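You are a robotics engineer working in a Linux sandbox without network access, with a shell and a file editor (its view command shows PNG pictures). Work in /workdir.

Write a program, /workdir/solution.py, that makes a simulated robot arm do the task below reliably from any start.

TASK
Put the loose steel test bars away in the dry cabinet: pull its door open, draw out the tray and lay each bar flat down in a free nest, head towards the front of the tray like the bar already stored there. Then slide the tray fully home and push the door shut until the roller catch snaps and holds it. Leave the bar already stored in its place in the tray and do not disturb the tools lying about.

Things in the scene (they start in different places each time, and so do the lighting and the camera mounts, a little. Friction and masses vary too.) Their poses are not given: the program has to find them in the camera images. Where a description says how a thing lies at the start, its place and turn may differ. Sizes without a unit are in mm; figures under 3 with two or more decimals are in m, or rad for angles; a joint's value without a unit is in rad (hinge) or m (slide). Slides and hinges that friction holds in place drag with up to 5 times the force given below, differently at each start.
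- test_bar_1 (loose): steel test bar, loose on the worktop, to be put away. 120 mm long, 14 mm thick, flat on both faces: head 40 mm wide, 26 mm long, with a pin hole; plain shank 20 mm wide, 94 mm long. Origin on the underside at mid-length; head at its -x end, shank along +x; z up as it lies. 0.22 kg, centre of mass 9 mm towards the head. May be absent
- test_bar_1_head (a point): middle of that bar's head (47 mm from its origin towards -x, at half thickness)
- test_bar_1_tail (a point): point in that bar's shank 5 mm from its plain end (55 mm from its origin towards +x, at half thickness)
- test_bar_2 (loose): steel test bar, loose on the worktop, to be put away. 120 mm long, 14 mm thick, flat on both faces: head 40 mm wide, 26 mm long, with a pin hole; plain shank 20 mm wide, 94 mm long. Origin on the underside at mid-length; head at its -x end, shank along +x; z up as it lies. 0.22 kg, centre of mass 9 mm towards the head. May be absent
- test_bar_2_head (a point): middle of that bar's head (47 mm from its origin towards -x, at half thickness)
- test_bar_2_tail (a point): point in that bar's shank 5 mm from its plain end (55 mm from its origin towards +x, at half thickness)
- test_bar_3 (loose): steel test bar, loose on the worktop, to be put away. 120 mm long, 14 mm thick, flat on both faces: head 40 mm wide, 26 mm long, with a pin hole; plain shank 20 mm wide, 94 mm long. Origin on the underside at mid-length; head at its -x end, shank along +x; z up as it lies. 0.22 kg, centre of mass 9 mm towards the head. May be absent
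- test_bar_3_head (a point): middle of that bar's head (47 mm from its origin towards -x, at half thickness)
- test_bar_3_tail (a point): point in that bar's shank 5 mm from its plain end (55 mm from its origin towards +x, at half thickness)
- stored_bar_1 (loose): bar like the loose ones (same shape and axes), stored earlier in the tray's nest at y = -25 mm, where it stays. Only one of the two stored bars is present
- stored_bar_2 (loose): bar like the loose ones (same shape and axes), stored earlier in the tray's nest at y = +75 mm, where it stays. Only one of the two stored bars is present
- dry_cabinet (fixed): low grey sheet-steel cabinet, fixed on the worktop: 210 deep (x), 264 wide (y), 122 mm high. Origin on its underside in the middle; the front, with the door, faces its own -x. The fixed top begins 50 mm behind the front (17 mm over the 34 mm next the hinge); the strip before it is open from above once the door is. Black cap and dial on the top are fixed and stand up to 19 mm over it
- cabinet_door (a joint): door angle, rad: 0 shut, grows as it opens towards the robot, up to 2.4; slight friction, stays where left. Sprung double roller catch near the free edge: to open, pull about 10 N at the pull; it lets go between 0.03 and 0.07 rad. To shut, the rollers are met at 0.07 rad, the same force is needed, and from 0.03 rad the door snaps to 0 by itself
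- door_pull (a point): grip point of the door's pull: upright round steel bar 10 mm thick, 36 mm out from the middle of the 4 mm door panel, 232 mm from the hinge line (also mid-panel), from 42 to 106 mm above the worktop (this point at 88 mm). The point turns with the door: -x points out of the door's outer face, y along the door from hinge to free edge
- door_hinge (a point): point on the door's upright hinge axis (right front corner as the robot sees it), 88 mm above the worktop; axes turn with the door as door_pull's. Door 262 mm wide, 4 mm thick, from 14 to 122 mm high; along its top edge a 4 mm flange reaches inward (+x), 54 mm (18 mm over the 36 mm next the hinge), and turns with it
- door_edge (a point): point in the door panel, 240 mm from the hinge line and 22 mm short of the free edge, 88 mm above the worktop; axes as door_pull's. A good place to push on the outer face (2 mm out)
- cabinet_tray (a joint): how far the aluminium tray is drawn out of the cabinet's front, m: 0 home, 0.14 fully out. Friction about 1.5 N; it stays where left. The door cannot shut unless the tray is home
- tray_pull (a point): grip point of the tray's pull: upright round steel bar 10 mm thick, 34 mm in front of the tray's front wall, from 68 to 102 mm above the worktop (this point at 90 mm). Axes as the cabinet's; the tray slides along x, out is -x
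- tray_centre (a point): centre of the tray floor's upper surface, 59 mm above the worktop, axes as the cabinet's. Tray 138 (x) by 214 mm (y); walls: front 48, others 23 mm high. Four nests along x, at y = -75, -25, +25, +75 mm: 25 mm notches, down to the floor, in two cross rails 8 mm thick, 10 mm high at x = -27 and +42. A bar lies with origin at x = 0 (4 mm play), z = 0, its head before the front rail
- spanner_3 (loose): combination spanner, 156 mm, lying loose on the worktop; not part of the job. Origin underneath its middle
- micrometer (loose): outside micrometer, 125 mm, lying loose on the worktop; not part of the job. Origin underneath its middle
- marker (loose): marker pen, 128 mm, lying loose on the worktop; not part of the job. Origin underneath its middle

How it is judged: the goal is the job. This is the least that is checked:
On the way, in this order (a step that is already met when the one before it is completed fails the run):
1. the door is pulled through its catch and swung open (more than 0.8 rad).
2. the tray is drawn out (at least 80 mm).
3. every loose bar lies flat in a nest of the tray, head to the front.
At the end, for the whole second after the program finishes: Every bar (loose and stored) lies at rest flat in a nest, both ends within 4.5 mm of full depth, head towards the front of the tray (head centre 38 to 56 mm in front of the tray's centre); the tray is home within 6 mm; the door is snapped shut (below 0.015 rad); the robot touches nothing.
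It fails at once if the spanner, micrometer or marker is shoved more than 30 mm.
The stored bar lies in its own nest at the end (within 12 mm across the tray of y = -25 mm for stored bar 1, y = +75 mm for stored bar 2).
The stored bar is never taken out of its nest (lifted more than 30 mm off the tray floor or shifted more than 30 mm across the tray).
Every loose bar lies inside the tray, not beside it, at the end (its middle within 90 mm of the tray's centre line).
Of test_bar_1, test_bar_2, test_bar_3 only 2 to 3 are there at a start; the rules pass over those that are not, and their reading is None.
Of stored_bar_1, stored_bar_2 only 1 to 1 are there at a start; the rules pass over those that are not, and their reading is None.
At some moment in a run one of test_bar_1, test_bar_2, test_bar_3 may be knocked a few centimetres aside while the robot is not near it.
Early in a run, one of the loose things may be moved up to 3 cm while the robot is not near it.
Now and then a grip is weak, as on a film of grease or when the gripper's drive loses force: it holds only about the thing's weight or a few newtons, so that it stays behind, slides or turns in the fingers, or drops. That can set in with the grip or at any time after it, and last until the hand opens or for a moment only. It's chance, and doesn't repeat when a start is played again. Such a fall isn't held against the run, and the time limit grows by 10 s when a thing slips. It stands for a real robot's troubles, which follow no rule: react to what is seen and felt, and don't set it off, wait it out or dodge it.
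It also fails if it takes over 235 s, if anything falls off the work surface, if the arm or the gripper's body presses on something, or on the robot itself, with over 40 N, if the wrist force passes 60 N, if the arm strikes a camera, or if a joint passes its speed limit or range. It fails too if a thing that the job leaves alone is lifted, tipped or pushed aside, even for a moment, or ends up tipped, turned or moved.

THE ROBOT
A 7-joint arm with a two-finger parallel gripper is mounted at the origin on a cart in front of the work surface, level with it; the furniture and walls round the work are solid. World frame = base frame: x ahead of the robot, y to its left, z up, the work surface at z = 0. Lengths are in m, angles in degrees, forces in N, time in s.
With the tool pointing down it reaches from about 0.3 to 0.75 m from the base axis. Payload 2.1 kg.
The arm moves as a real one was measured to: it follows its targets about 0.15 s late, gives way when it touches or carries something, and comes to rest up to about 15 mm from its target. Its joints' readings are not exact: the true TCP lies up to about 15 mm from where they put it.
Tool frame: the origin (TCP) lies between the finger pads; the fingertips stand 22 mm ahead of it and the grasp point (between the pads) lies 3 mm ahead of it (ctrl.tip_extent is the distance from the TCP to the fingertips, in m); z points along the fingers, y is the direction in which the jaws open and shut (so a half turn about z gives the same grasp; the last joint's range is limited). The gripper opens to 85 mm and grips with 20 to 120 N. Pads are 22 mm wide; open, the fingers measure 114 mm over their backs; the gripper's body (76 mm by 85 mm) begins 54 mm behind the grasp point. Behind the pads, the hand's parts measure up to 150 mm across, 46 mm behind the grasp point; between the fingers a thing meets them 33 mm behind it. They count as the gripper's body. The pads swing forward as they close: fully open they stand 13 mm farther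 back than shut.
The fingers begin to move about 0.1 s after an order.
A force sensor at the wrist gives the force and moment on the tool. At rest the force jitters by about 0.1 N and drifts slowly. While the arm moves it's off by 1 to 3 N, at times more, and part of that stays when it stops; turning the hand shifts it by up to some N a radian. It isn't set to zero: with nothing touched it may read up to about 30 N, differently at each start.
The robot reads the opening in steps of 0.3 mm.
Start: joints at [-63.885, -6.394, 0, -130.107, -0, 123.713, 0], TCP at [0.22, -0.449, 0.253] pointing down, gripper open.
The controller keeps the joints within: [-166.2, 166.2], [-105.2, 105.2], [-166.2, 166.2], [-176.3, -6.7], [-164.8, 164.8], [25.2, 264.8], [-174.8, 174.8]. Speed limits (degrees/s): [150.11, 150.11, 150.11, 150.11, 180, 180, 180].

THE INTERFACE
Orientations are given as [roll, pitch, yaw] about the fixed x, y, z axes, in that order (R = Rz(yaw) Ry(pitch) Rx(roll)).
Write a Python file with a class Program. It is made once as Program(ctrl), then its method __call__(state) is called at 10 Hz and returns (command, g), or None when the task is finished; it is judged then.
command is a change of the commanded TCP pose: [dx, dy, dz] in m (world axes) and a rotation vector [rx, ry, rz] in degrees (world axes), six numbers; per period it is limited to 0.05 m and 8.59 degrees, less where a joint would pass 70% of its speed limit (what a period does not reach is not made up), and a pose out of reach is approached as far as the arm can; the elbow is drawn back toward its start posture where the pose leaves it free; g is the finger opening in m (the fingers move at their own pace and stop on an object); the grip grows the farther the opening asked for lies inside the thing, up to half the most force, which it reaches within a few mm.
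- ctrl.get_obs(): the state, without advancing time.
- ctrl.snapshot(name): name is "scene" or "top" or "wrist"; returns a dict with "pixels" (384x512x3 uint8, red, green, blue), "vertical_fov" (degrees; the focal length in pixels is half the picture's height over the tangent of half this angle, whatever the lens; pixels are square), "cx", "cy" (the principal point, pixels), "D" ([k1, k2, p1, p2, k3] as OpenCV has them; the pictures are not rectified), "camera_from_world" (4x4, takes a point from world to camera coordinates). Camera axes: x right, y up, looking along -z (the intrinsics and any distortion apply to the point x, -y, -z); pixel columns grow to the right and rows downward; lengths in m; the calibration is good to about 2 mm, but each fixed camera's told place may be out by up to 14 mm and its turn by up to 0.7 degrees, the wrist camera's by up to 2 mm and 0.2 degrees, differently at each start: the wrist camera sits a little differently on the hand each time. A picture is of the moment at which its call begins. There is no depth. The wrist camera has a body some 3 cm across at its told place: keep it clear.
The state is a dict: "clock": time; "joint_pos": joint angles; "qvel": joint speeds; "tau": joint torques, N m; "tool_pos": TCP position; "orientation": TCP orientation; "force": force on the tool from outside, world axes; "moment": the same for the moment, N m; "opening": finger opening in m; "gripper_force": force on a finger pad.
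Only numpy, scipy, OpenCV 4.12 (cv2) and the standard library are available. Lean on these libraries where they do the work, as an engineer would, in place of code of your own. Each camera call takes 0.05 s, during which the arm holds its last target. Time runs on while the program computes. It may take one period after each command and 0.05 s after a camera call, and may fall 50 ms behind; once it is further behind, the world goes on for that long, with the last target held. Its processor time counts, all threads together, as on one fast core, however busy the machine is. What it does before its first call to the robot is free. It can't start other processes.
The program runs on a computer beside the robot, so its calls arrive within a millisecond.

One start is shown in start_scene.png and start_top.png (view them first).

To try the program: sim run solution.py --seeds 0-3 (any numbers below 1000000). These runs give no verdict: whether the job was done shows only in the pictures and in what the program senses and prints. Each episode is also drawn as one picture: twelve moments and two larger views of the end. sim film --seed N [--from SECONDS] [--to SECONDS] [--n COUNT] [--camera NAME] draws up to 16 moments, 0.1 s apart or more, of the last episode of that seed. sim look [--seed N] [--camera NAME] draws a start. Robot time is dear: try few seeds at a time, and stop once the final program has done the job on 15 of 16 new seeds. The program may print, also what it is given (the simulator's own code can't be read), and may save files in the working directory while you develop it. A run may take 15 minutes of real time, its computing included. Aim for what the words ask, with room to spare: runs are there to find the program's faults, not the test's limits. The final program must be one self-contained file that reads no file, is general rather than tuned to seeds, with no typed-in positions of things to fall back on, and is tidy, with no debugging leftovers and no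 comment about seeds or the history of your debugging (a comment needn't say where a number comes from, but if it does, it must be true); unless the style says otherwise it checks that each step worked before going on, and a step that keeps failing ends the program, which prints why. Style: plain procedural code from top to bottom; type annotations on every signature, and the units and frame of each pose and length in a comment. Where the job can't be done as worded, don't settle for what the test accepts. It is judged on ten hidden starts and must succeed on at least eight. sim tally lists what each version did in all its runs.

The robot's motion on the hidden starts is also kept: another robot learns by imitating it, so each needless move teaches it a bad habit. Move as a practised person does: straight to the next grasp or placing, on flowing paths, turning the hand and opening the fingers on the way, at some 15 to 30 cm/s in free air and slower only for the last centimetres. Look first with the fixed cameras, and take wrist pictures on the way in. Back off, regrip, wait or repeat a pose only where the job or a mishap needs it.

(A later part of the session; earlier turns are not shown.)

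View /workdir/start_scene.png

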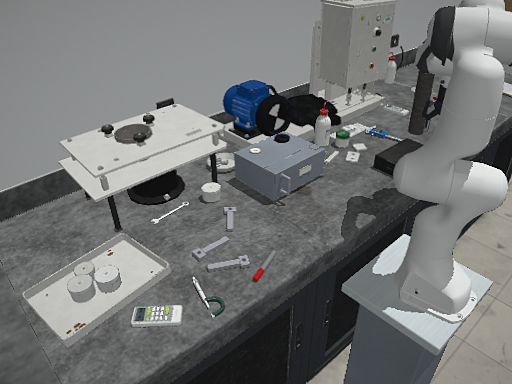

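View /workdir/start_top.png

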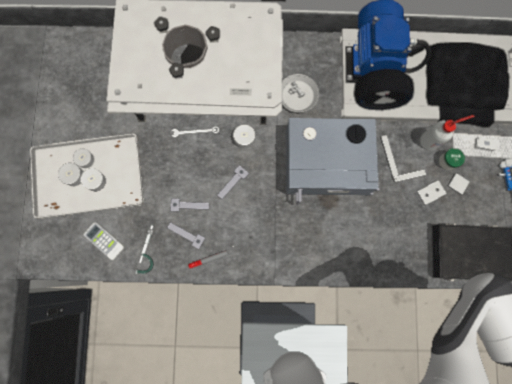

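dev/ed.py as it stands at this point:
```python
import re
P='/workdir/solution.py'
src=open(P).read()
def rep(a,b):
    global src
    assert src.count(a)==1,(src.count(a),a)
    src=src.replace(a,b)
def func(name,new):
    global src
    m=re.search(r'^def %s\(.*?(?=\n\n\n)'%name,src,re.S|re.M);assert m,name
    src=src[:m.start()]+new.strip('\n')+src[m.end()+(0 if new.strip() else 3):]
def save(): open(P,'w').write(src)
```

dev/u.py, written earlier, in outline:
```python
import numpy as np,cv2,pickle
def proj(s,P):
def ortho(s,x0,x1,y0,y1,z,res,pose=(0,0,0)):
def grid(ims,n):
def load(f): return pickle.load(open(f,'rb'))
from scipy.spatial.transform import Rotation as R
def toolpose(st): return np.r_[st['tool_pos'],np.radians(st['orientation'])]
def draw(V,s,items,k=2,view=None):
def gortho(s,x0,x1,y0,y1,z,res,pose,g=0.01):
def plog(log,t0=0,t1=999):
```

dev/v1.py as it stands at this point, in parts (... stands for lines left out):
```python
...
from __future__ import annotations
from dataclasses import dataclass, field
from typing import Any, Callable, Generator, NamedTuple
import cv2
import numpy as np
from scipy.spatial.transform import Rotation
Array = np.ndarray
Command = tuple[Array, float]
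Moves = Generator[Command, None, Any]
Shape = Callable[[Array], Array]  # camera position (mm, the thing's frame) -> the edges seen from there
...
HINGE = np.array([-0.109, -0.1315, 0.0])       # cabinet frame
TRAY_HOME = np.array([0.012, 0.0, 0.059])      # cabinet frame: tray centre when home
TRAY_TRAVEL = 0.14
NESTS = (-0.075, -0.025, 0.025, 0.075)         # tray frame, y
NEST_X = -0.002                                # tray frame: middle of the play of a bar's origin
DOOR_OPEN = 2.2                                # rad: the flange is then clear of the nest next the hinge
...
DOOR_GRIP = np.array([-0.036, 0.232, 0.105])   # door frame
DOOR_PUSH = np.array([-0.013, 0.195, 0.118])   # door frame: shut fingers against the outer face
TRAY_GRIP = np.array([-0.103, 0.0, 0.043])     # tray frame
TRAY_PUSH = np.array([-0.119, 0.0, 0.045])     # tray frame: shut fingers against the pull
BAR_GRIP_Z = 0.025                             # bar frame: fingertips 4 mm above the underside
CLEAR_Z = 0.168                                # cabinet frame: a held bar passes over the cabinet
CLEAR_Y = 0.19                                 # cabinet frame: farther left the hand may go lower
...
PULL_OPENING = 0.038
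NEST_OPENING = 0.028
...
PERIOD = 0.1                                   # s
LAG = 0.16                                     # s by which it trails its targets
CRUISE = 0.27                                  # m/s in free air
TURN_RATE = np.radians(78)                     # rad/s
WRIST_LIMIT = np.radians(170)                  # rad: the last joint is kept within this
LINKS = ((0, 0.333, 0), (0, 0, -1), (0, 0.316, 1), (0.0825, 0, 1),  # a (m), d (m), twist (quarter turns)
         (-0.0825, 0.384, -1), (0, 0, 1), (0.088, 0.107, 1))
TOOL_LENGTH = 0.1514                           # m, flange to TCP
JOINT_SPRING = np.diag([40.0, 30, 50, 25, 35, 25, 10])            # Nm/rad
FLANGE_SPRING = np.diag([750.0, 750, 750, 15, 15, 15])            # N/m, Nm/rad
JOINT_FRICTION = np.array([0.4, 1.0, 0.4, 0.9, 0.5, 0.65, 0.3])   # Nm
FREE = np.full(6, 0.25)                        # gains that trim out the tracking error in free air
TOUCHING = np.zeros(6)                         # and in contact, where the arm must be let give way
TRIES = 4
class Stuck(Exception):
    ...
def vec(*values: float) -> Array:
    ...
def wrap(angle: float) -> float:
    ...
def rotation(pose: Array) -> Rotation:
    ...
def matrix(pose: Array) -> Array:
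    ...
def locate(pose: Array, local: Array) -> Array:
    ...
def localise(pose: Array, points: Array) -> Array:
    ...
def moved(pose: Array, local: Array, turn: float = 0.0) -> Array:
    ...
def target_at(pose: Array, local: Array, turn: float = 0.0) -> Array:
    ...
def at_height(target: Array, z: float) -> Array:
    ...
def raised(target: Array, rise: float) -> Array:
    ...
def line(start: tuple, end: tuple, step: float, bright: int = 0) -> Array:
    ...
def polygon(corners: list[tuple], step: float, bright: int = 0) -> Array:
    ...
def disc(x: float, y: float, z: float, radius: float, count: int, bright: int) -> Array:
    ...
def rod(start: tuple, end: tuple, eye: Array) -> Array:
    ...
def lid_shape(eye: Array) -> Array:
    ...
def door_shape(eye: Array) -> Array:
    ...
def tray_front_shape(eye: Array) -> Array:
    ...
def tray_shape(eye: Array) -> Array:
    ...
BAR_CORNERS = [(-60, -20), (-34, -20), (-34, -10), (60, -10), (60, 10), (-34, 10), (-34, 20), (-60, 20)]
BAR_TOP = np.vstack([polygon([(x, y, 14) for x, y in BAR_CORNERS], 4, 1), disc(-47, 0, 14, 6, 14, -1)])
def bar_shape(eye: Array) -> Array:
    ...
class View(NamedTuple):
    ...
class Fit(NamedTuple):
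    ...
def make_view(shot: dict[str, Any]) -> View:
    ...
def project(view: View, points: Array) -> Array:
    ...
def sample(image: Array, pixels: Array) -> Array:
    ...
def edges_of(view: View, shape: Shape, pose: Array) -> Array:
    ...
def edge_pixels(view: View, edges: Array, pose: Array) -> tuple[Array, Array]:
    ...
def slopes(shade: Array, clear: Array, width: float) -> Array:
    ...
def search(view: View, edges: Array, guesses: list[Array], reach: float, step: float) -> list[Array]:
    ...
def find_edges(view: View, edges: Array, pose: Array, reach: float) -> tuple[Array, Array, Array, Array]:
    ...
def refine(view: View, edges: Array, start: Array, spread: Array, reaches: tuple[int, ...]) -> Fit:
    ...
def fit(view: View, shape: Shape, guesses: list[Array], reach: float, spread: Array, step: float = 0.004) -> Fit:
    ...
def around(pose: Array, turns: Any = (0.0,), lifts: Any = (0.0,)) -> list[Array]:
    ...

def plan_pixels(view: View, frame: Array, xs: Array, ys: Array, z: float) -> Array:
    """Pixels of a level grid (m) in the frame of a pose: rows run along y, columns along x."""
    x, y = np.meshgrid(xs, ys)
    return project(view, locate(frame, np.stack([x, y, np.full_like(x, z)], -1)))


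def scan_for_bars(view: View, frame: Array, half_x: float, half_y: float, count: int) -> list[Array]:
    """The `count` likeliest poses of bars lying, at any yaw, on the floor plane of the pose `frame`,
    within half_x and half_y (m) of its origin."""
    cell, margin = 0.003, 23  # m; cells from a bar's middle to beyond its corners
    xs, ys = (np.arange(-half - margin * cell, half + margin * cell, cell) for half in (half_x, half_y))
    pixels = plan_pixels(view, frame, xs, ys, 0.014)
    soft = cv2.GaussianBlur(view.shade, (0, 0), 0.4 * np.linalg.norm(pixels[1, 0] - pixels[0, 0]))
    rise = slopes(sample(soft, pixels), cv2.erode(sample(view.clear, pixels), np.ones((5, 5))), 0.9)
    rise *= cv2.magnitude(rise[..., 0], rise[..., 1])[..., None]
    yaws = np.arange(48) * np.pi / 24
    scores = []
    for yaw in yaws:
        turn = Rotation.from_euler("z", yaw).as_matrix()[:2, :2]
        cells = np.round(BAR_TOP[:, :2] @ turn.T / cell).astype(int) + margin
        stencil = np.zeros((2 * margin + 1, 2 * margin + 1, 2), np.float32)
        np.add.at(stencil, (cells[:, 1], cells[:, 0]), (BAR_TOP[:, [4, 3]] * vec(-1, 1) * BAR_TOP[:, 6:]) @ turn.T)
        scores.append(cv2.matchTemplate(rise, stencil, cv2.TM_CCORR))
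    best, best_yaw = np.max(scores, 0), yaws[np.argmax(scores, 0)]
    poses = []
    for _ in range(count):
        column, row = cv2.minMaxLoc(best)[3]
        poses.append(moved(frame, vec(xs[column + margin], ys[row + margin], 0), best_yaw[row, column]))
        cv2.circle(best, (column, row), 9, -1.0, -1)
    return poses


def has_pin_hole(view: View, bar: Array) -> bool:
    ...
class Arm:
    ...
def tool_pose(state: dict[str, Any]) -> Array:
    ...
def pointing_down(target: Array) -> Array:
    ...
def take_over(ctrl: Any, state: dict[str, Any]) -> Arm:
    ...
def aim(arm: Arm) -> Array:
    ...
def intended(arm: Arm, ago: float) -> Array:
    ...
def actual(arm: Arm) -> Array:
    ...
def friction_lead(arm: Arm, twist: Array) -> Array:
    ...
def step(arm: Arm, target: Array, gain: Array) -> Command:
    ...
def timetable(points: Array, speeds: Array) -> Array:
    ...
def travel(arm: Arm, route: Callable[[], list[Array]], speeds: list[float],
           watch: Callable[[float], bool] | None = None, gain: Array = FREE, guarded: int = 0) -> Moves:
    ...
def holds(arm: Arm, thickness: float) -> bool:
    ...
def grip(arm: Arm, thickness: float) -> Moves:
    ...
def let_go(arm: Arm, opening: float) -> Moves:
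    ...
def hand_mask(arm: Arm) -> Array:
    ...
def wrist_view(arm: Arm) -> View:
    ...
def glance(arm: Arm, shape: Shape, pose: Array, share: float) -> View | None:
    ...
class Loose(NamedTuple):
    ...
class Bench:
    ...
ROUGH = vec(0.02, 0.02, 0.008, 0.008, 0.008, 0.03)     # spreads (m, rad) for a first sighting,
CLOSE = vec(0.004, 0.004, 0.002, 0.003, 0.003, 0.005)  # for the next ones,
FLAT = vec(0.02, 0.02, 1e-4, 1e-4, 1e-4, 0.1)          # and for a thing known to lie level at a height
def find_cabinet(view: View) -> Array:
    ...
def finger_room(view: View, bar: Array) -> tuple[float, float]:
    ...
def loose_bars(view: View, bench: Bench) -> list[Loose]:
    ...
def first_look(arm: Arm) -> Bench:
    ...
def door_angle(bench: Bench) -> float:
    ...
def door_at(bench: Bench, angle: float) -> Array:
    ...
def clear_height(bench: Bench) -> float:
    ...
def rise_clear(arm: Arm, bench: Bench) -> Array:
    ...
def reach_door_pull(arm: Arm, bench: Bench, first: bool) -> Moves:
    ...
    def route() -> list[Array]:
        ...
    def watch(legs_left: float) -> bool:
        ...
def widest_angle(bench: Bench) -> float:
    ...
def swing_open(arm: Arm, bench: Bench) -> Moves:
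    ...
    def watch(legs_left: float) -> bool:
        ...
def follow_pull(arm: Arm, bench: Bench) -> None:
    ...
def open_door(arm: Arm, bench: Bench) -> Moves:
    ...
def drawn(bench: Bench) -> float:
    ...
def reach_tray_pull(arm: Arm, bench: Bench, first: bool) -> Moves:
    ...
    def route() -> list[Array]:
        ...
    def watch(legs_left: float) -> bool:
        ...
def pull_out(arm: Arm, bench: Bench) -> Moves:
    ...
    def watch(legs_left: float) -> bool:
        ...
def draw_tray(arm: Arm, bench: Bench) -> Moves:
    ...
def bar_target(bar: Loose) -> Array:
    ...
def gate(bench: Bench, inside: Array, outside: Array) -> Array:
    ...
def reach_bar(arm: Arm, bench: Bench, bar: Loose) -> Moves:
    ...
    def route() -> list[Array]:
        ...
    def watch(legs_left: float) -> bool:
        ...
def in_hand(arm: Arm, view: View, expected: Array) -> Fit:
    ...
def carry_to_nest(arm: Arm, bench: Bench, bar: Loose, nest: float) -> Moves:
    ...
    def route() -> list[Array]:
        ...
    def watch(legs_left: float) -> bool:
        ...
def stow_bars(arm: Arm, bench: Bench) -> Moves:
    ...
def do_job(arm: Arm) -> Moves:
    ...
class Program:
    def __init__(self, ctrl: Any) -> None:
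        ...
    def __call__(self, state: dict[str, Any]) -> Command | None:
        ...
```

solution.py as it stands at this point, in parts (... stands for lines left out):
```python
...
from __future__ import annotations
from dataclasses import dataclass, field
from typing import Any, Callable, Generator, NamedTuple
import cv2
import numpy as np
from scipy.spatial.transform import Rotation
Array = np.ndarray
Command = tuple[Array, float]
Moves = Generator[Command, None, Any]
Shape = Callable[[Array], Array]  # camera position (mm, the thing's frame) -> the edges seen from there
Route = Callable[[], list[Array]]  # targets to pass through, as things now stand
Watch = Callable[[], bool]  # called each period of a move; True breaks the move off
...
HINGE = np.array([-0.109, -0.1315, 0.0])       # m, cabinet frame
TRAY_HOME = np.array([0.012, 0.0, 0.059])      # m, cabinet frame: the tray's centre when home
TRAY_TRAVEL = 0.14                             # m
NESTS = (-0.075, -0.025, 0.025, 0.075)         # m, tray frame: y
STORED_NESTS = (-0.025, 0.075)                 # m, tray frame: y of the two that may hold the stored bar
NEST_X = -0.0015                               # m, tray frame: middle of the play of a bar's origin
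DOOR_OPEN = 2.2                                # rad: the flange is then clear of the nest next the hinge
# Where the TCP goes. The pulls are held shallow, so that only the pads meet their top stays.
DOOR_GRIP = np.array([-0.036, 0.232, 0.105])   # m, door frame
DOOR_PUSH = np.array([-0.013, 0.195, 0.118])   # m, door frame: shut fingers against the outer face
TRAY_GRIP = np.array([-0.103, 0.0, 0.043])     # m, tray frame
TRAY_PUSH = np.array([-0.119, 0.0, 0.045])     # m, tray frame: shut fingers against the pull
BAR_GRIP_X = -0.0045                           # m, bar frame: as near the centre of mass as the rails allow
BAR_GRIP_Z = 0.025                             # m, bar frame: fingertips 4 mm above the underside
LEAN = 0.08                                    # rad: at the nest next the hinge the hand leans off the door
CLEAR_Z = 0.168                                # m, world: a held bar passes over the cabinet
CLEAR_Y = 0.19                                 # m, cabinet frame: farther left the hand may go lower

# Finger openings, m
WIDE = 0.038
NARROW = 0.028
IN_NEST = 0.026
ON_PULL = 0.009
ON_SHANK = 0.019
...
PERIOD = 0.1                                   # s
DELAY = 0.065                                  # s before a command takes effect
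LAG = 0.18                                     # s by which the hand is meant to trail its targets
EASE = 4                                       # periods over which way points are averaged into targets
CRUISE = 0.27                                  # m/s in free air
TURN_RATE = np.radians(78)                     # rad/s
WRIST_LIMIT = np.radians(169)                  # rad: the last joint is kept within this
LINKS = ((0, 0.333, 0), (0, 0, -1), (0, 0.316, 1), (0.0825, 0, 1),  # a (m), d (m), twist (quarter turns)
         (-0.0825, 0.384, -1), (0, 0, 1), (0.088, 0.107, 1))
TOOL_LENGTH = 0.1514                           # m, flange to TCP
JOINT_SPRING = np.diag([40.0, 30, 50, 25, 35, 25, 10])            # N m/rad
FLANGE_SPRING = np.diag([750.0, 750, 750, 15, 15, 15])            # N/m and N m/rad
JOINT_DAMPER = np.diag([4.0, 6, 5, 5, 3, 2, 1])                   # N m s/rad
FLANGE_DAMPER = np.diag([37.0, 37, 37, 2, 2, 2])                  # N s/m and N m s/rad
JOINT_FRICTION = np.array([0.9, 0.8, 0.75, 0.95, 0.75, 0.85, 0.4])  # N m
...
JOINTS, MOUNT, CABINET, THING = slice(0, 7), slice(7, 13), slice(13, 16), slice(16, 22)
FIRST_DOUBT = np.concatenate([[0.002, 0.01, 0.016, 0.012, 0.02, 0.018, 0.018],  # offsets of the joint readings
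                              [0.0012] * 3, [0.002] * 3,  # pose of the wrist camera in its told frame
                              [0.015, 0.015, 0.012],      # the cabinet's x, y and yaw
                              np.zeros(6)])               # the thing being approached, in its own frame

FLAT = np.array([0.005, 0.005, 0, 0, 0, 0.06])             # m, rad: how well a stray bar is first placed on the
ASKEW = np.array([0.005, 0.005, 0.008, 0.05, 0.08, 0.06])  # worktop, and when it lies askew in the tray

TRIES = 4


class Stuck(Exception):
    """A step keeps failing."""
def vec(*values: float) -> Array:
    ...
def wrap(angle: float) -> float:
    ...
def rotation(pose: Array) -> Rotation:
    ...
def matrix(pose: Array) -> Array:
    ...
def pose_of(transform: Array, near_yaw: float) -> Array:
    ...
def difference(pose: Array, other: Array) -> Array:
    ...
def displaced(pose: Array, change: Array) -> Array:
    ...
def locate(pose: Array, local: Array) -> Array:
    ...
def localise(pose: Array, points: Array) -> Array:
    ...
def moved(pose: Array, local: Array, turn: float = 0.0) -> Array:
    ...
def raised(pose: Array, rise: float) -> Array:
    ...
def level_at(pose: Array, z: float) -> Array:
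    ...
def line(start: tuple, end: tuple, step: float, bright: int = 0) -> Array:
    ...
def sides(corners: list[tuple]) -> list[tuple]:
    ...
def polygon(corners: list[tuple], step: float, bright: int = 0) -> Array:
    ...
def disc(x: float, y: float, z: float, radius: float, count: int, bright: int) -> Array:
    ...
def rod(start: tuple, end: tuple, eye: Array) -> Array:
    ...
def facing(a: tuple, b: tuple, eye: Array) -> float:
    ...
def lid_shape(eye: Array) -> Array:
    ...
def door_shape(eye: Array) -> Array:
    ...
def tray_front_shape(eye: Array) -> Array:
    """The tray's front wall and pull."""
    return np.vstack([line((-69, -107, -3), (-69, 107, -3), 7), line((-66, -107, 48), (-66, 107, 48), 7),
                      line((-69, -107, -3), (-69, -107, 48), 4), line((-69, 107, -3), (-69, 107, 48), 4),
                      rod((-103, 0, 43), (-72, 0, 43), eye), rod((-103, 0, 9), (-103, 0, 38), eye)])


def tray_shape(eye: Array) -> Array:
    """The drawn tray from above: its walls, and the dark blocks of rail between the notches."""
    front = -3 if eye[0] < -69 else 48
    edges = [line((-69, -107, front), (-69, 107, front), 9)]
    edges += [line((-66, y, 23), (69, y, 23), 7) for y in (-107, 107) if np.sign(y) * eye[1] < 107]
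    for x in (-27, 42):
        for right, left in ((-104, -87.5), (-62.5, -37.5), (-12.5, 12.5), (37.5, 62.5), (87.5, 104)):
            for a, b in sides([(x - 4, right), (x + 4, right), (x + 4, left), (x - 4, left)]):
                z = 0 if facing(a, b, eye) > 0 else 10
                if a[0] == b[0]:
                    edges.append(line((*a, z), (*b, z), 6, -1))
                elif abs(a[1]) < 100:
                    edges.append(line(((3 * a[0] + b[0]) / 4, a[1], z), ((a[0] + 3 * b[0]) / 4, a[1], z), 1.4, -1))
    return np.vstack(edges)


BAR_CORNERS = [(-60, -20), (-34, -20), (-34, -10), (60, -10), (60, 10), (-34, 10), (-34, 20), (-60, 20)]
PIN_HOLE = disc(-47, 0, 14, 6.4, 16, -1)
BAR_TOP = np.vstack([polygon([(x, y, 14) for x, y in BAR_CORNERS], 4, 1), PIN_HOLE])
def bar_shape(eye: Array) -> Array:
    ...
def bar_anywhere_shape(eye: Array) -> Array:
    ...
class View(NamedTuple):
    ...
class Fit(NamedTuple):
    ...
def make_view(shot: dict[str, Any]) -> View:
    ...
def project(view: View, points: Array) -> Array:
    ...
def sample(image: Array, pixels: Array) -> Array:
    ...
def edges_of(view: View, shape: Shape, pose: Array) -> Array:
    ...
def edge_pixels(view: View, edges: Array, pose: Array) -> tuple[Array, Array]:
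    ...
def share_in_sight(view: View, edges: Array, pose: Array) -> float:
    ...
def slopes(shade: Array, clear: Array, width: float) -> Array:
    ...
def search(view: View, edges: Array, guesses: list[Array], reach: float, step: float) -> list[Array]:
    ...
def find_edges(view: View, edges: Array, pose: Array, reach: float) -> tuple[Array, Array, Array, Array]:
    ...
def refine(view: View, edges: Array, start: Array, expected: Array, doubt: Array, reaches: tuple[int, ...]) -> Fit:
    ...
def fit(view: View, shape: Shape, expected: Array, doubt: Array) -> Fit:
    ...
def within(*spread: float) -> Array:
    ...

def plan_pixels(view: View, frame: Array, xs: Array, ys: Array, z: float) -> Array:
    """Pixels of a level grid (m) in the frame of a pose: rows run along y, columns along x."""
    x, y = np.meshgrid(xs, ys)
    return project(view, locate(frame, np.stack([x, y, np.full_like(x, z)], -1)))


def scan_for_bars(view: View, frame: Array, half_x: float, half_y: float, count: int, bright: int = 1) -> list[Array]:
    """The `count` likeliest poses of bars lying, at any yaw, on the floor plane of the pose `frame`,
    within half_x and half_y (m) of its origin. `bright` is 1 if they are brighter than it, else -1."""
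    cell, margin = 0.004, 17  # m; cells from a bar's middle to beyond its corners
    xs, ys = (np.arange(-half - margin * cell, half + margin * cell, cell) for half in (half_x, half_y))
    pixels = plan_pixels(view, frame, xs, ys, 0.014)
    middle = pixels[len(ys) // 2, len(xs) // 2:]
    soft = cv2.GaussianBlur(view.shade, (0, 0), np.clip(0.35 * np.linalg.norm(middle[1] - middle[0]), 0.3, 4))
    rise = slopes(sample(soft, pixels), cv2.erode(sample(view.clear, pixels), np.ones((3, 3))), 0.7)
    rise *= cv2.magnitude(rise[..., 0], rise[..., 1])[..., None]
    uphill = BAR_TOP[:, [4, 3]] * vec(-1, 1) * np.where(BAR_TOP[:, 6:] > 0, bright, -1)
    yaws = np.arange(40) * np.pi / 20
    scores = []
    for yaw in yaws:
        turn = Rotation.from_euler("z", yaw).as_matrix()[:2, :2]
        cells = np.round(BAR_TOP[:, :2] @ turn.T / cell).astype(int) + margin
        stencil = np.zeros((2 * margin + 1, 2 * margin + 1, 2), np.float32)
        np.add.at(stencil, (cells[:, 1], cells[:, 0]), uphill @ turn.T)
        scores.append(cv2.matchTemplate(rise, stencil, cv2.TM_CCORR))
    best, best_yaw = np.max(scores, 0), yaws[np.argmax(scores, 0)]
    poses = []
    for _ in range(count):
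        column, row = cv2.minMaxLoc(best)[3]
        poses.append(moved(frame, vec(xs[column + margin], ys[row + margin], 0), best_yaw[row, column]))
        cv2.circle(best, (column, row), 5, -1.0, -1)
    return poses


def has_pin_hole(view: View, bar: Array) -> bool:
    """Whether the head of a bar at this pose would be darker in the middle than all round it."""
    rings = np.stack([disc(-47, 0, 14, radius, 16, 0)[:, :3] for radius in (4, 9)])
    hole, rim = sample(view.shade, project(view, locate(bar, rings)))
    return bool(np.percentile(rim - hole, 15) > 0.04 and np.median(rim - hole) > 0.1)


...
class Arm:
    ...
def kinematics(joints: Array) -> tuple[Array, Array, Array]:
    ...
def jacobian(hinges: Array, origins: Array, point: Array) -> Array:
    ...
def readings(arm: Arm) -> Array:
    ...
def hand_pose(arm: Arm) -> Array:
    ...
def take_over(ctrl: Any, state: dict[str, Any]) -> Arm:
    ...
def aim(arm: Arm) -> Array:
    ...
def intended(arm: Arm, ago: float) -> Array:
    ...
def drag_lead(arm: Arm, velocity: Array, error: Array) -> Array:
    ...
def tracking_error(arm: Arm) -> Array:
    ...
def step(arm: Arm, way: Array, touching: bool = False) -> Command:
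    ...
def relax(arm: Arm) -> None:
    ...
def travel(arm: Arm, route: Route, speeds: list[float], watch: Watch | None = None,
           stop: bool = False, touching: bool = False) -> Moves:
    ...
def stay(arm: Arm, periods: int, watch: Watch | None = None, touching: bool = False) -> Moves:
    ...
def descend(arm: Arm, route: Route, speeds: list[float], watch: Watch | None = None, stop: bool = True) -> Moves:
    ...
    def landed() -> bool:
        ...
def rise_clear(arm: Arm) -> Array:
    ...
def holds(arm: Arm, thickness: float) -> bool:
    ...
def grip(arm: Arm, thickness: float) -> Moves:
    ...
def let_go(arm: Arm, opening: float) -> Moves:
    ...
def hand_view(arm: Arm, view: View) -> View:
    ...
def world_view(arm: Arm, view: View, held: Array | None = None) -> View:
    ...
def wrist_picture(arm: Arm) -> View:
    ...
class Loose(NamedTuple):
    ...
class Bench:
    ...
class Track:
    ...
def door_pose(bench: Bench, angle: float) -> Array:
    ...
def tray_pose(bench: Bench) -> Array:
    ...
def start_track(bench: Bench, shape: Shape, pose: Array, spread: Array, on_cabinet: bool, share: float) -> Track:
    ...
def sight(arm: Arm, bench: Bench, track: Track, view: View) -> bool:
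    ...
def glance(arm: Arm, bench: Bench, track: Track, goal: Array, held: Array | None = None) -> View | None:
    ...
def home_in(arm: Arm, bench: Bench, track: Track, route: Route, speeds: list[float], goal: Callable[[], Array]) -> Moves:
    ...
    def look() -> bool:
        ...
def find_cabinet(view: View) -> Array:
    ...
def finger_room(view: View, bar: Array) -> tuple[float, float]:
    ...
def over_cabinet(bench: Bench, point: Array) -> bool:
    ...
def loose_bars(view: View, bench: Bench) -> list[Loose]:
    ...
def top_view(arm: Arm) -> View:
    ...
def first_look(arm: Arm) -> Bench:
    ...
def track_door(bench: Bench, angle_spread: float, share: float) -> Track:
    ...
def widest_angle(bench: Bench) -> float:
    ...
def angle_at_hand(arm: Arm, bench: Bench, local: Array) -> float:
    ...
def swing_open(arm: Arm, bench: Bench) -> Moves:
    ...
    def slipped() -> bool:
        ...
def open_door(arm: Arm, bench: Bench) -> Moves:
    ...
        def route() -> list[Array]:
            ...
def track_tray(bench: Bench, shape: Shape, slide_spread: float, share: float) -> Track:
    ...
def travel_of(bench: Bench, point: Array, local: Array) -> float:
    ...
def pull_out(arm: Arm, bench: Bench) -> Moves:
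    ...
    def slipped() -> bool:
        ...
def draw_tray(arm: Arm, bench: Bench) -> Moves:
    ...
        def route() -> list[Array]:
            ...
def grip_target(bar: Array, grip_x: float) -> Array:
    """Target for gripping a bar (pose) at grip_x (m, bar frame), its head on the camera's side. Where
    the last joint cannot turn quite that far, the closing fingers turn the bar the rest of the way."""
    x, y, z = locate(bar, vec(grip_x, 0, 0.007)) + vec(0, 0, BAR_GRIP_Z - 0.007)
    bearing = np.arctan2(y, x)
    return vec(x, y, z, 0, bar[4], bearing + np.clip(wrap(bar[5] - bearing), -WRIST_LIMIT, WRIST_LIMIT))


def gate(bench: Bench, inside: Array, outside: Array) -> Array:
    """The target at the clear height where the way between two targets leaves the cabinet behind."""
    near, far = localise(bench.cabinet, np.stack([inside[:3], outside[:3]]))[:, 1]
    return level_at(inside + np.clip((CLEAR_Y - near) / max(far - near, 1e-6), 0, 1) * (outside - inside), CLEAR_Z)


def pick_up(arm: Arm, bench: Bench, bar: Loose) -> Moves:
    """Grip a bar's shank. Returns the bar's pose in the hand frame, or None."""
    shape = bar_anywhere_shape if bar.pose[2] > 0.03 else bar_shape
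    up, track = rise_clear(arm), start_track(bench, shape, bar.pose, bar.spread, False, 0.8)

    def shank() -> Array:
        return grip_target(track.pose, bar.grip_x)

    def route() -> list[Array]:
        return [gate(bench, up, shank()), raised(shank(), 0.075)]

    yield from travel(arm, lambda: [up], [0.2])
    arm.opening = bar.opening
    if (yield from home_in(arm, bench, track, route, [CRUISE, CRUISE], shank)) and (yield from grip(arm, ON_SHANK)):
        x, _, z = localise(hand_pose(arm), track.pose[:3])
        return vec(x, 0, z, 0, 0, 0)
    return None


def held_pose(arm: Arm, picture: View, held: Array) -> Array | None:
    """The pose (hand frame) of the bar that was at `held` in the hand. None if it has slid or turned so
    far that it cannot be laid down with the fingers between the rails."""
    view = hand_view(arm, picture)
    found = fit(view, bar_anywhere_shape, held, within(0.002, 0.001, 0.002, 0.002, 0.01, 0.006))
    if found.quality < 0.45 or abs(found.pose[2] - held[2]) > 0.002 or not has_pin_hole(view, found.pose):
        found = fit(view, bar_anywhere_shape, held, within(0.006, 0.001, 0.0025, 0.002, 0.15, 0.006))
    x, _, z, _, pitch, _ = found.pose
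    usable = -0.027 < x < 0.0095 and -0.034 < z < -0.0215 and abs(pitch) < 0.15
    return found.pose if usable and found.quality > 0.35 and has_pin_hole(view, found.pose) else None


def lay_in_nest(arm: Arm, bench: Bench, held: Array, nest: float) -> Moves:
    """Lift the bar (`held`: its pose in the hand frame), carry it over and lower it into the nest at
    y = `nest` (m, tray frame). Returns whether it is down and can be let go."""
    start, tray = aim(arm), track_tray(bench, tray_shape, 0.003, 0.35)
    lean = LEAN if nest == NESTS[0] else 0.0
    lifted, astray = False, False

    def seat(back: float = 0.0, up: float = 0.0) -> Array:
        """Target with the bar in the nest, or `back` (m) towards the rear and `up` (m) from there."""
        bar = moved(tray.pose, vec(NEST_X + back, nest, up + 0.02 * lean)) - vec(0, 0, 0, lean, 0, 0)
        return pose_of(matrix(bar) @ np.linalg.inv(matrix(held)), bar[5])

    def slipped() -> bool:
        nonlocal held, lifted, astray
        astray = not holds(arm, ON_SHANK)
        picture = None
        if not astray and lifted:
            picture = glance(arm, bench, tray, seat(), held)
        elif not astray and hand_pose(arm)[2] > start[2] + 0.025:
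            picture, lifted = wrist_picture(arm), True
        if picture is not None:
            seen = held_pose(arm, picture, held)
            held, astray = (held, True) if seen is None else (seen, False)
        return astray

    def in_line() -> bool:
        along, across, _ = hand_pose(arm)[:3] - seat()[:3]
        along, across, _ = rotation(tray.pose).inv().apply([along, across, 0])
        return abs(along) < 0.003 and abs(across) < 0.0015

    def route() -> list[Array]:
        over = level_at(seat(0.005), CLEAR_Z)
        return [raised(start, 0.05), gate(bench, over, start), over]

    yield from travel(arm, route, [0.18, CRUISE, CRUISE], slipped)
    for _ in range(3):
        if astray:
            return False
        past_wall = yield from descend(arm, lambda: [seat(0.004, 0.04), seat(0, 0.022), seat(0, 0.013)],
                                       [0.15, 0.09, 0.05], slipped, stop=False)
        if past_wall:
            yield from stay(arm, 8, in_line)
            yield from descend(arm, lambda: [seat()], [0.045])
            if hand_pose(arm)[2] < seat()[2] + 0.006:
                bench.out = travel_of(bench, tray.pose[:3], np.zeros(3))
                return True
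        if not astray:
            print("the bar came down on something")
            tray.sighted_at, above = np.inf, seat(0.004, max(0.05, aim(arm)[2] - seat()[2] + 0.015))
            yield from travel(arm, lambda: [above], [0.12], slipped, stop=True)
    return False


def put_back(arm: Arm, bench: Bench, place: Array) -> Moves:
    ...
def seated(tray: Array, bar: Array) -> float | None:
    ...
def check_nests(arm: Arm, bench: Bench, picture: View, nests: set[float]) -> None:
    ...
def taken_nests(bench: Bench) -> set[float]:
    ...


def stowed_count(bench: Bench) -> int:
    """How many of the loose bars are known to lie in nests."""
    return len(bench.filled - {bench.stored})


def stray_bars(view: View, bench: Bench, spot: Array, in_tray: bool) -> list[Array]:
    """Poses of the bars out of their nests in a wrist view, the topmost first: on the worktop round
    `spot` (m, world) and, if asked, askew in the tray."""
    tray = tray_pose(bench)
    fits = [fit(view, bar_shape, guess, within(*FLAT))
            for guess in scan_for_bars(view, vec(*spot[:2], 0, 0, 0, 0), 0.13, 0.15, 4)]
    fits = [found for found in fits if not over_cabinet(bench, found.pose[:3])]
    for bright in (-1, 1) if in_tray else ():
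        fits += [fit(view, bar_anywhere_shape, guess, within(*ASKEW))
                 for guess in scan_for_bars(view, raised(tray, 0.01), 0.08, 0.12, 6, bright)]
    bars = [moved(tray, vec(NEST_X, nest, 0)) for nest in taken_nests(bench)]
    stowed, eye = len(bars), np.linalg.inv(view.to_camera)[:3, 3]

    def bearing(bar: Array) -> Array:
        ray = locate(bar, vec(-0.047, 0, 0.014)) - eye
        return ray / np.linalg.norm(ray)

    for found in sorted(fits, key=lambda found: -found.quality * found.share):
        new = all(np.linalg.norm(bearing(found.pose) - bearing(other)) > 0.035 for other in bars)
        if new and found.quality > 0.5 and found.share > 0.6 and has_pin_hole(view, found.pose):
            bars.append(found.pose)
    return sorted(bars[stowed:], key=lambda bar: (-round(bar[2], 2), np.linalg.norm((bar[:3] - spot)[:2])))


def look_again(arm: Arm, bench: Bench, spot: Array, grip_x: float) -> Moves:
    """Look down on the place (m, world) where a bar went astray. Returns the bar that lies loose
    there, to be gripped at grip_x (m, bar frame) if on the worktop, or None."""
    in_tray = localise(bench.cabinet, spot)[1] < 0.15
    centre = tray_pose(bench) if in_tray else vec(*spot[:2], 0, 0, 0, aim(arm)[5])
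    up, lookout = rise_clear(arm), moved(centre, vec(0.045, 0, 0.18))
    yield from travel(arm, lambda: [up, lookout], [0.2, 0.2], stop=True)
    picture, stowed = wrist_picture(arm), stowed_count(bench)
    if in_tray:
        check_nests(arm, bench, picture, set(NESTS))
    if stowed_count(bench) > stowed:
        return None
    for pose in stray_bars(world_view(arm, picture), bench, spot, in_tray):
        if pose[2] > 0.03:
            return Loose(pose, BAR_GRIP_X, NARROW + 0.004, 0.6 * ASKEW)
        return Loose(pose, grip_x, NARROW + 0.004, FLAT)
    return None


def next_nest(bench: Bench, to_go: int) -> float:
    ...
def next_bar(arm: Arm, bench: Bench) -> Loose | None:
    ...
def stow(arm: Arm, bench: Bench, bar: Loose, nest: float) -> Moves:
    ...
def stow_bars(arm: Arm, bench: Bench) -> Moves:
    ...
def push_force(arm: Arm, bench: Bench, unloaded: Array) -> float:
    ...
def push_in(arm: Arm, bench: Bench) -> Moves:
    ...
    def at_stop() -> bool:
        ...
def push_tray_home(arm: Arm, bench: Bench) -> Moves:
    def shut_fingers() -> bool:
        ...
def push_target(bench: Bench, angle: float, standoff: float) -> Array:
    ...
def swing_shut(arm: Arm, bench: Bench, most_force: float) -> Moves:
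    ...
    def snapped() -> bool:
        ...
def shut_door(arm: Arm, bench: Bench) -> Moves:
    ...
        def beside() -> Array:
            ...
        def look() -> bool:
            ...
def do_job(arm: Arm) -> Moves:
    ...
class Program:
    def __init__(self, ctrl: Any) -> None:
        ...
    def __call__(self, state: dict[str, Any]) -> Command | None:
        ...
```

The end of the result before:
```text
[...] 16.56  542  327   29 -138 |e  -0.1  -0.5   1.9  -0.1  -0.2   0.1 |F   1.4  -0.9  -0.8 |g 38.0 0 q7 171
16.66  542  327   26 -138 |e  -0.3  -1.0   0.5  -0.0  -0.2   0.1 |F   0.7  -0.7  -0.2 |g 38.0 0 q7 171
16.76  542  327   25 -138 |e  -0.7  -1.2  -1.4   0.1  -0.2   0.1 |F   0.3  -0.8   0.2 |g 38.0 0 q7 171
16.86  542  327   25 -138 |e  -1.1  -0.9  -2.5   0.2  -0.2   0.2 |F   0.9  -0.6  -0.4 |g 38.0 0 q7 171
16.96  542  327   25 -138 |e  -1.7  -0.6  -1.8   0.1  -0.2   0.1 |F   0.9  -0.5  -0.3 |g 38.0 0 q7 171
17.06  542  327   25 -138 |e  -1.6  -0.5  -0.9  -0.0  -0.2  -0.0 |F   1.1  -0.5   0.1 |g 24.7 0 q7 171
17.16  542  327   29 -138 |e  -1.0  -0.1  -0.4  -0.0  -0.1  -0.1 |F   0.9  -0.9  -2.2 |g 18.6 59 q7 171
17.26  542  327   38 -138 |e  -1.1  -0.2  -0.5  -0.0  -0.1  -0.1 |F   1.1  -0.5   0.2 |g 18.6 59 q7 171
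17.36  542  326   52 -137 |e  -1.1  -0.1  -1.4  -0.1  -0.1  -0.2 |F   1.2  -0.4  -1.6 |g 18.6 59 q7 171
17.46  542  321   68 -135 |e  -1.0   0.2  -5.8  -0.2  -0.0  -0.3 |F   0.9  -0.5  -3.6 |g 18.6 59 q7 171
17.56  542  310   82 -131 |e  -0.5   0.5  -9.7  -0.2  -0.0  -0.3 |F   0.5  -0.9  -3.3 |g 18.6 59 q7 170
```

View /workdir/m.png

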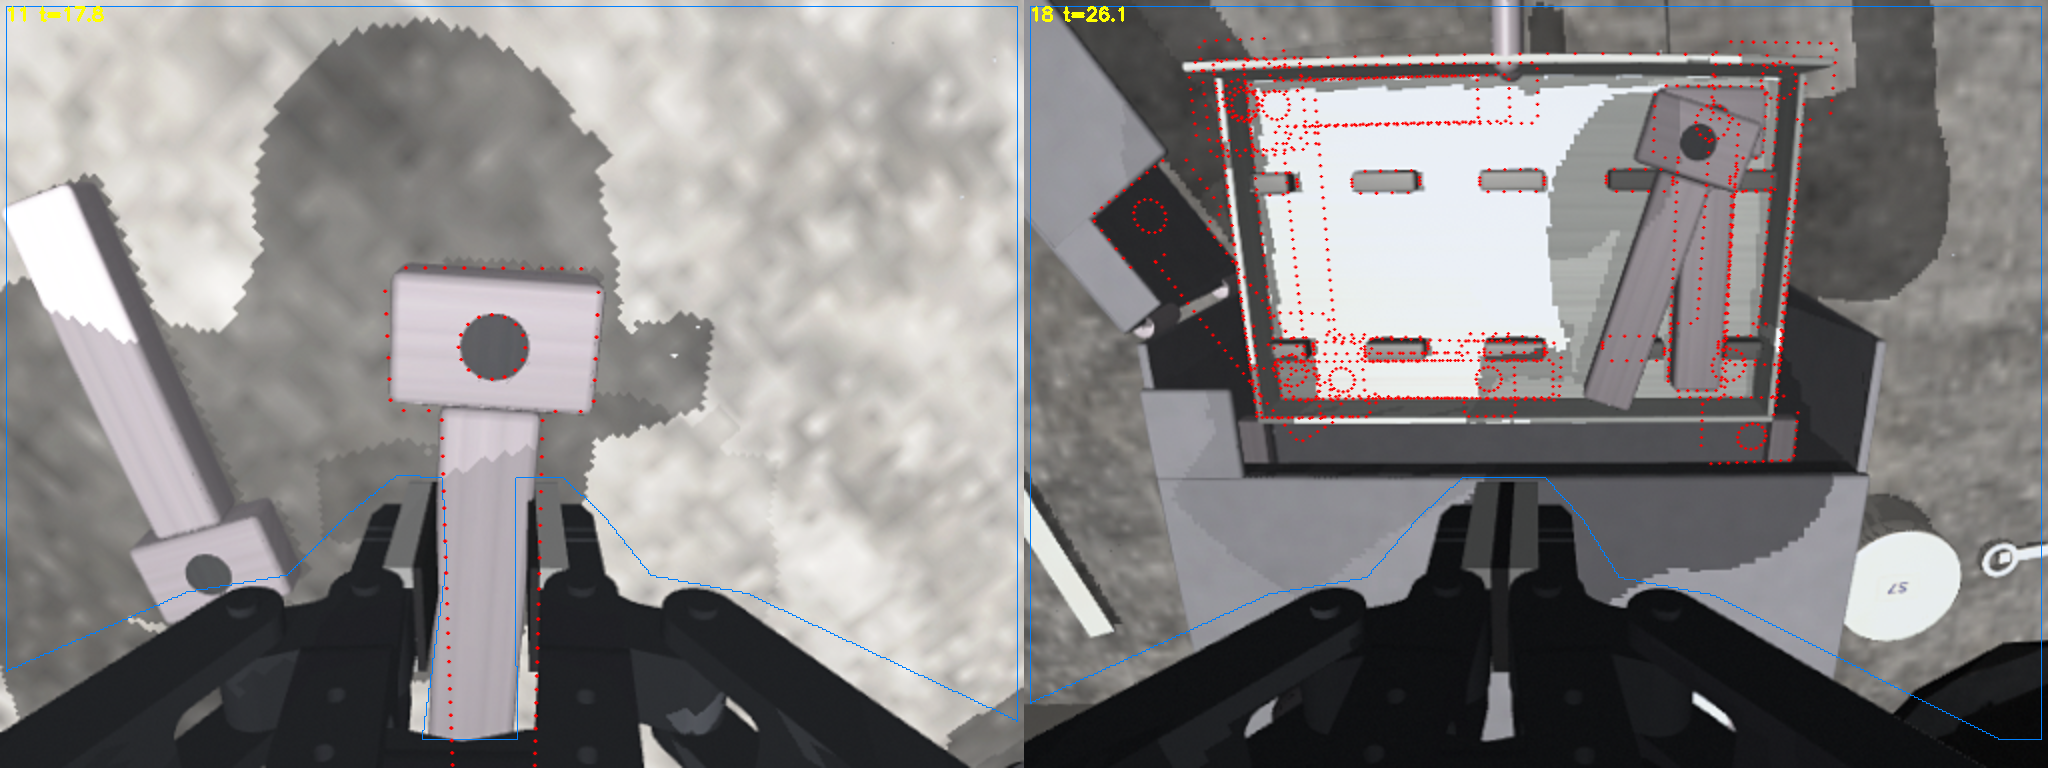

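```bash
cd /workdir/dev && cp ../data/seed5.pkl ../data/stray5.pkl && cat > e32.py <<'E'
from ed import *
rep('''count: int, bright: int = 1) -> list[Array]:
    """The `count` likeliest poses of bars lying, at any yaw, on the floor plane of the pose `frame`,
    within half_x and half_y (m) of its origin. `bright` is 1 if they are brighter than it, else -1."""''','''count: int) -> list[Array]:
    """The `count` likeliest poses of bars lying, at any yaw, on the darker floor plane of the pose
    `frame`, within half_x and half_y (m) of its origin."""''')
rep("vec(-1, 1) * np.where(BAR_TOP[:, 6:] > 0, bright, -1)","vec(-1, 1) * BAR_TOP[:, 6:]")
rep('''def has_pin_hole(''','''def scan_for_heads(view: View, frame: Array, half_x: float, half_y: float, count: int) -> list[Array]:
    """Like scan_for_bars, but for any ground and for bars that slope: the likeliest pin holes are found
    first, and then the way that the rest of each bar runs."""
    cell = 0.001  # m
    xs, ys = np.arange(-half_x, half_x, cell), np.arange(-half_y, half_y, cell)
    plan = np.pad(sample(view.shade, plan_pixels(view, frame, xs, ys, 0.014)), 10, "edge")
    match = cv2.matchTemplate(plan, cv2.circle(np.ones((21, 21), np.float32), (10, 10), 6, 0.0, -1), cv2.TM_CCOEFF_NORMED)
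    slants = [vec(0, 0, 0, 0, pitch, yaw) for yaw in np.arange(60) * np.pi / 30 for pitch in (-0.2, 0.0, 0.2)]
    poses = []
    for _ in range(count):
        _, likeness, _, (column, row) = cv2.minMaxLoc(match)
        if likeness < 0.5:
            break
        hole = vec(*locate(frame, vec(xs[column], ys[row], 0.014)), 0, 0, 0)
        guesses = [moved(hole + slant, vec(0.047, 0, -0.014)) for slant in slants]
        poses.append(search(view, BAR_TOP * vec(1, 1, 1, 1, 1, 1, 0), guesses, 0.002, 0.002)[0])
        cv2.circle(match, (column, row), 10, -1.0, -1)
    return poses


def has_pin_hole(''')
func('stray_bars','''
def stray_bars(view: View, bench: Bench, spot: Array, in_tray: bool) -> list[Array]:
    """Poses of the bars out of their nests in a wrist view, the topmost first: on the worktop round
    `spot` (m, world) and, if asked, askew in the tray."""
    tray = tray_pose(bench)

    def stowed(bar: Array) -> bool:
        ends = localise(tray, locate(bar, np.array([[-0.047, 0, 0], [0.047, 0, 0]])))
        return ends[:, 2].max() < 0.008 and any(np.abs(ends[:, 1] - nest).max() < 0.008 for nest in taken_nests(bench))

    def good(found: Fit) -> bool:
        return found.quality > 0.45 and found.share > 0.6 and has_pin_hole(view, found.pose)

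    guesses = scan_for_heads(view, raised(tray, 0.01), 0.09, 0.13, 6) if in_tray else []
    fits = [fit(view, bar_anywhere_shape, guess, within(*ASKEW)) for guess in guesses]
    bars = [found.pose for found in fits if good(found) and not stowed(found.pose)]
    guesses = scan_for_bars(view, vec(*spot[:2], 0, 0, 0, 0), 0.13, 0.15, 4)
    fits = [fit(view, bar_shape, guess, within(*FLAT)) for guess in guesses if not over_cabinet(bench, guess[:3])]
    bars += [found.pose for found in fits if good(found)]
    return sorted(bars, key=lambda bar: (-round(bar[2], 2), np.linalg.norm((bar[:3] - spot)[:2])))
''')
func('pick_up','''
def pick_up(arm: Arm, bench: Bench, bar: Loose) -> Moves:
    """Grip a bar's shank. Returns the bar's pose in the hand frame, or None."""
    in_tray = bar.pose[2] > 0.03
    track = start_track(bench, bar_anywhere_shape if in_tray else bar_shape, bar.pose, bar.spread, False, 0.8)
    up = rise_clear(arm)

    def shank() -> Array:
        target = grip_target(track.pose, bar.grip_x)
        across = localise(tray_pose(bench), target[:3])[1]
        if in_tray and any(abs(across - nest) < 0.035 for nest in taken_nests(bench)):
            target[2] = max(target[2], OVER_BAR_Z)
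        return target

    def route() -> list[Array]:
        return [gate(bench, up, shank()), raised(shank(), 0.075)]

    yield from travel(arm, lambda: [up], [0.2])
    arm.opening = bar.opening
    there = yield from home_in(arm, bench, track, route, [CRUISE, CRUISE], shank)
    if not (there or in_tray and hand_pose(arm)[2] < shank()[2] + 0.009) or not (yield from grip(arm, ON_SHANK)):
        return None
    if in_tray and hand_pose(arm)[2] > shank()[2] + 0.0035:
        print("a finger stands on the tray: drawing the bar towards the middle")
        inward = (tray_pose(bench) - aim(arm)) * vec(1, 1, 0, 0, 0, 0)
        freed = aim(arm) + 0.022 * inward / np.linalg.norm(inward)
        yield from travel(arm, lambda: [freed], [0.06], stop=True, touching=True)
        return None
    x, _, z = localise(hand_pose(arm), track.pose[:3])
    return vec(x, 0, z, 0, 0, 0)
''')
rep('''LEAN = 0.08 ''','''OVER_BAR_Z = 0.097                             # m, world: fingertips 3 mm above a bar that lies in a nest
LEAN = 0.08 ''')
rep("within(0.002, 0.001, 0.002, 0.002, 0.01, 0.006))","within(0.002, 0.001, 0.002, 0.002, 0.01, 0.04))")
rep("within(0.006, 0.001, 0.0025, 0.002, 0.15, 0.006))","within(0.006, 0.001, 0.0025, 0.002, 0.15, 0.08))")
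rep("ASKEW = np.array([0.005, 0.005, 0.008, 0.05, 0.08, 0.06])","ASKEW = np.array([0.005, 0.005, 0.008, 0.08, 0.12, 0.06])")
rep('''Where
    the last joint cannot turn quite that far, the closing fingers turn the bar the rest of the way."""''','''Where
    the last joint cannot turn quite that far, the bar is taken slightly askew."""''')
save()
E
python3 e32.py; cat > t22.py <<'E'
import sys;sys.path.insert(0,'/workdir')
from u import *
import solution as S, time
np.set_printoptions(precision=3,suppress=True,linewidth=150)
def run(fn,ids,held=()):
    log,sn,fs=stream(fn,'lsf')
    def view(i):
        f=[f for f in fs if f[0]==i][-1];return S.make_view(sn[i])._replace(to_camera=f[4][0],clear=np.unpackbits(f[4][1]).reshape(384,512).astype(np.float32)),f
    for i in held:
        v,f=view(i);ex=f[4][2].copy();ex[4]=0;ex[1]=0
        r=S.fit(v,S.bar_anywhere_shape,ex,S.within(0.002, 0.001, 0.002, 0.002, 0.01, 0.04));print('held',i,r.pose[:3]*1e3,np.degrees(r.pose[3:]),'%.2f'%r.quality,'was',f[3][0][:3]*1e3,'%.2f'%f[3][1])
    for i in ids:
        v,f=view(i);tray=[f for f in fs if f[0]==i and f[2]=='tray_shape'][0][3][0].copy();tray[2:5]=(.059,0,0)
        t=time.time()
        for g in S.scan_for_heads(v,S.raised(tray,.01),.09,.13,6):
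            r=S.fit(v,S.bar_anywhere_shape,g,S.within(*S.ASKEW));print(i,S.localise(tray,r.pose[:3])*1e3,np.degrees(r.pose[3:]-tray[3:]),'q %.2f'%r.quality,S.has_pin_hole(v,r.pose))
        print('t',time.time()-t)
if __name__=='__main__':
    run('/workdir/data/stray5.pkl',[18,24,30],[11,16,17,22,23]);run('/workdir/data/seed4.pkl',[24,33],[22,23,29,30,31,32])
E
python3 t22.py
```

```text
held 11 [  3.24    0.715 -26.303] [-0.002 -0.171 -3.86 ] 0.75 was [  3.096   3.128 -25.096] 0.33
held 16 [  3.626   0.625 -26.349] [-0.002 -0.064 -2.045] 0.74 was [  6.528   1.253 -24.803] 0.54
held 17 [  3.215   0.796 -24.927] [-0.006 -0.022 -1.585] 0.70 was [  6.023   1.139 -24.11 ] 0.55
held 22 [  7.056   1.009 -26.185] [-0.003 -0.022  0.413] 0.73 was [  7.128   0.891 -26.499] 0.70
held 23 [  7.366   0.544 -26.085] [-0.004 -0.004  0.089] 0.64 was [  7.332   0.617 -25.88 ] 0.67
18 [ 4.214 56.055  8.258] [  1.931  -4.144 342.329] q 0.79 True
18 [-50.191   2.863  17.207] [ -2.19  -14.032 117.678] q 0.24 True
18 [  3.58  -90.155  19.713] [ -1.188 -12.066 310.853] q 0.22 True
18 [-46.317  42.33    0.629] [  0.238  18.469 118.947] q 0.22 False
18 [41.591 -0.619 27.211] [-0.056 -9.271 82.967] q 0.22 False
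18 [ -10.628 -105.173   -7.882] [ -0.554   0.271 360.11 ] q 0.45 False
t 0.5977432727813721
24 [ 6.441 88.036 15.821] [ 3.486 -4.427  4.472] q 0.81 True
24 [ 4.43  22.629 13.774] [  2.778  -9.063 359.9  ] q 0.84 True
24 [-49.894   1.439  14.956] [ -0.987  -1.097 119.2  ] q 0.23 True
24 [-45.235 -13.946   0.115] [ -1.     13.928 114.658] q 0.22 True
24 [43.418 16.998 22.343] [ 2.268  5.398 88.291] q 0.47 False
24 [45.083  2.917 15.17 ] [ -2.118  13.043 276.059] q 0.43 False
t 0.5724532604217529
30 [ 3.34  89.38  11.664] [ 3.542 -1.039  5.648] q 0.89 True
30 [ 4.298 22.542 12.604] [ -0.387  -9.527 360.206] q 0.82 True
30 [  4.174 -90.546  17.883] [ -0.78  -11.395 309.655] q 0.20 True
30 [-50.085   0.773   8.595] [ -0.561  -0.595 118.919] q 0.22 True
30 [-52.377  42.882   4.688] [ -1.524  13.764 100.483] q 0.30 False
30 [27.826 52.724 18.917] [ -2.372  -2.534 359.971] q 0.35 False
t 0.5813617706298828
held 22 [  4.111   0.18  -24.18 ] [-0.001  0.068  0.189] 0.80 was [  4.126   0.17  -24.266] 0.79
held 23 [  3.962   0.154 -23.854] [-0.001 -0.008  0.393] 0.77 was [  3.958   0.028 -23.878] 0.78
held 29 [  4.311   0.088 -26.021] [ 0.    -0.062  0.282] 0.62 was [  4.324  -0.059 -25.999] 0.60
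held 30 [  4.115   0.112 -25.145] [-0.001  0.012  0.308] 0.69 was [  4.146  -0.012 -25.256] 0.64
held 31 [  4.087   0.008 -25.323] [-0.    -0.035  0.493] 0.76 was [  4.077  -0.083 -25.173] 0.76
held 32 [  4.055  -0.03  -24.334] [0.    0.013 0.305] 0.80 was [  4.052  -0.031 -24.301] 0.80
24 [-5.334 76.011 -0.055] [  2.162  -3.349 359.166] q 0.86 True
24 [-3.783 23.676 13.133] [  2.131 -11.485 358.176] q 0.84 True
24 [49.099  7.609  2.298] [ 2.13  18.639 82.42 ] q 0.46 False
24 [-39.759  39.828   4.445] [  0.038   0.908 104.092] q 0.30 True
24 [44.29  34.314 17.3  ] [ 1.147 -4.907 91.283] q 0.47 False
24 [-45.963  -5.858   8.705] [-1.738  3.466 93.768] q 0.27 False
t 0.5970544815063477
33 [ -2.304 -25.685   3.858] [ -1.179   3.259 362.349] q 0.87 True
33 [-5.33  76.254 -0.915] [  1.884  -3.899 359.046] q 0.87 True
33 [-3.812 23.917 12.414] [  2.118 -10.689 357.752] q 0.85 True
33 [ -5.035 -90.773  -1.402] [  0.371  10.124 183.264] q 0.43 True
33 [-82.045  -8.995  19.322] [  0.359 -11.964 271.343] q 0.47 False
33 [-45.993  -6.465   4.327] [-1.558  8.364 93.413] q 0.35 False
t 0.5814461708068848
```

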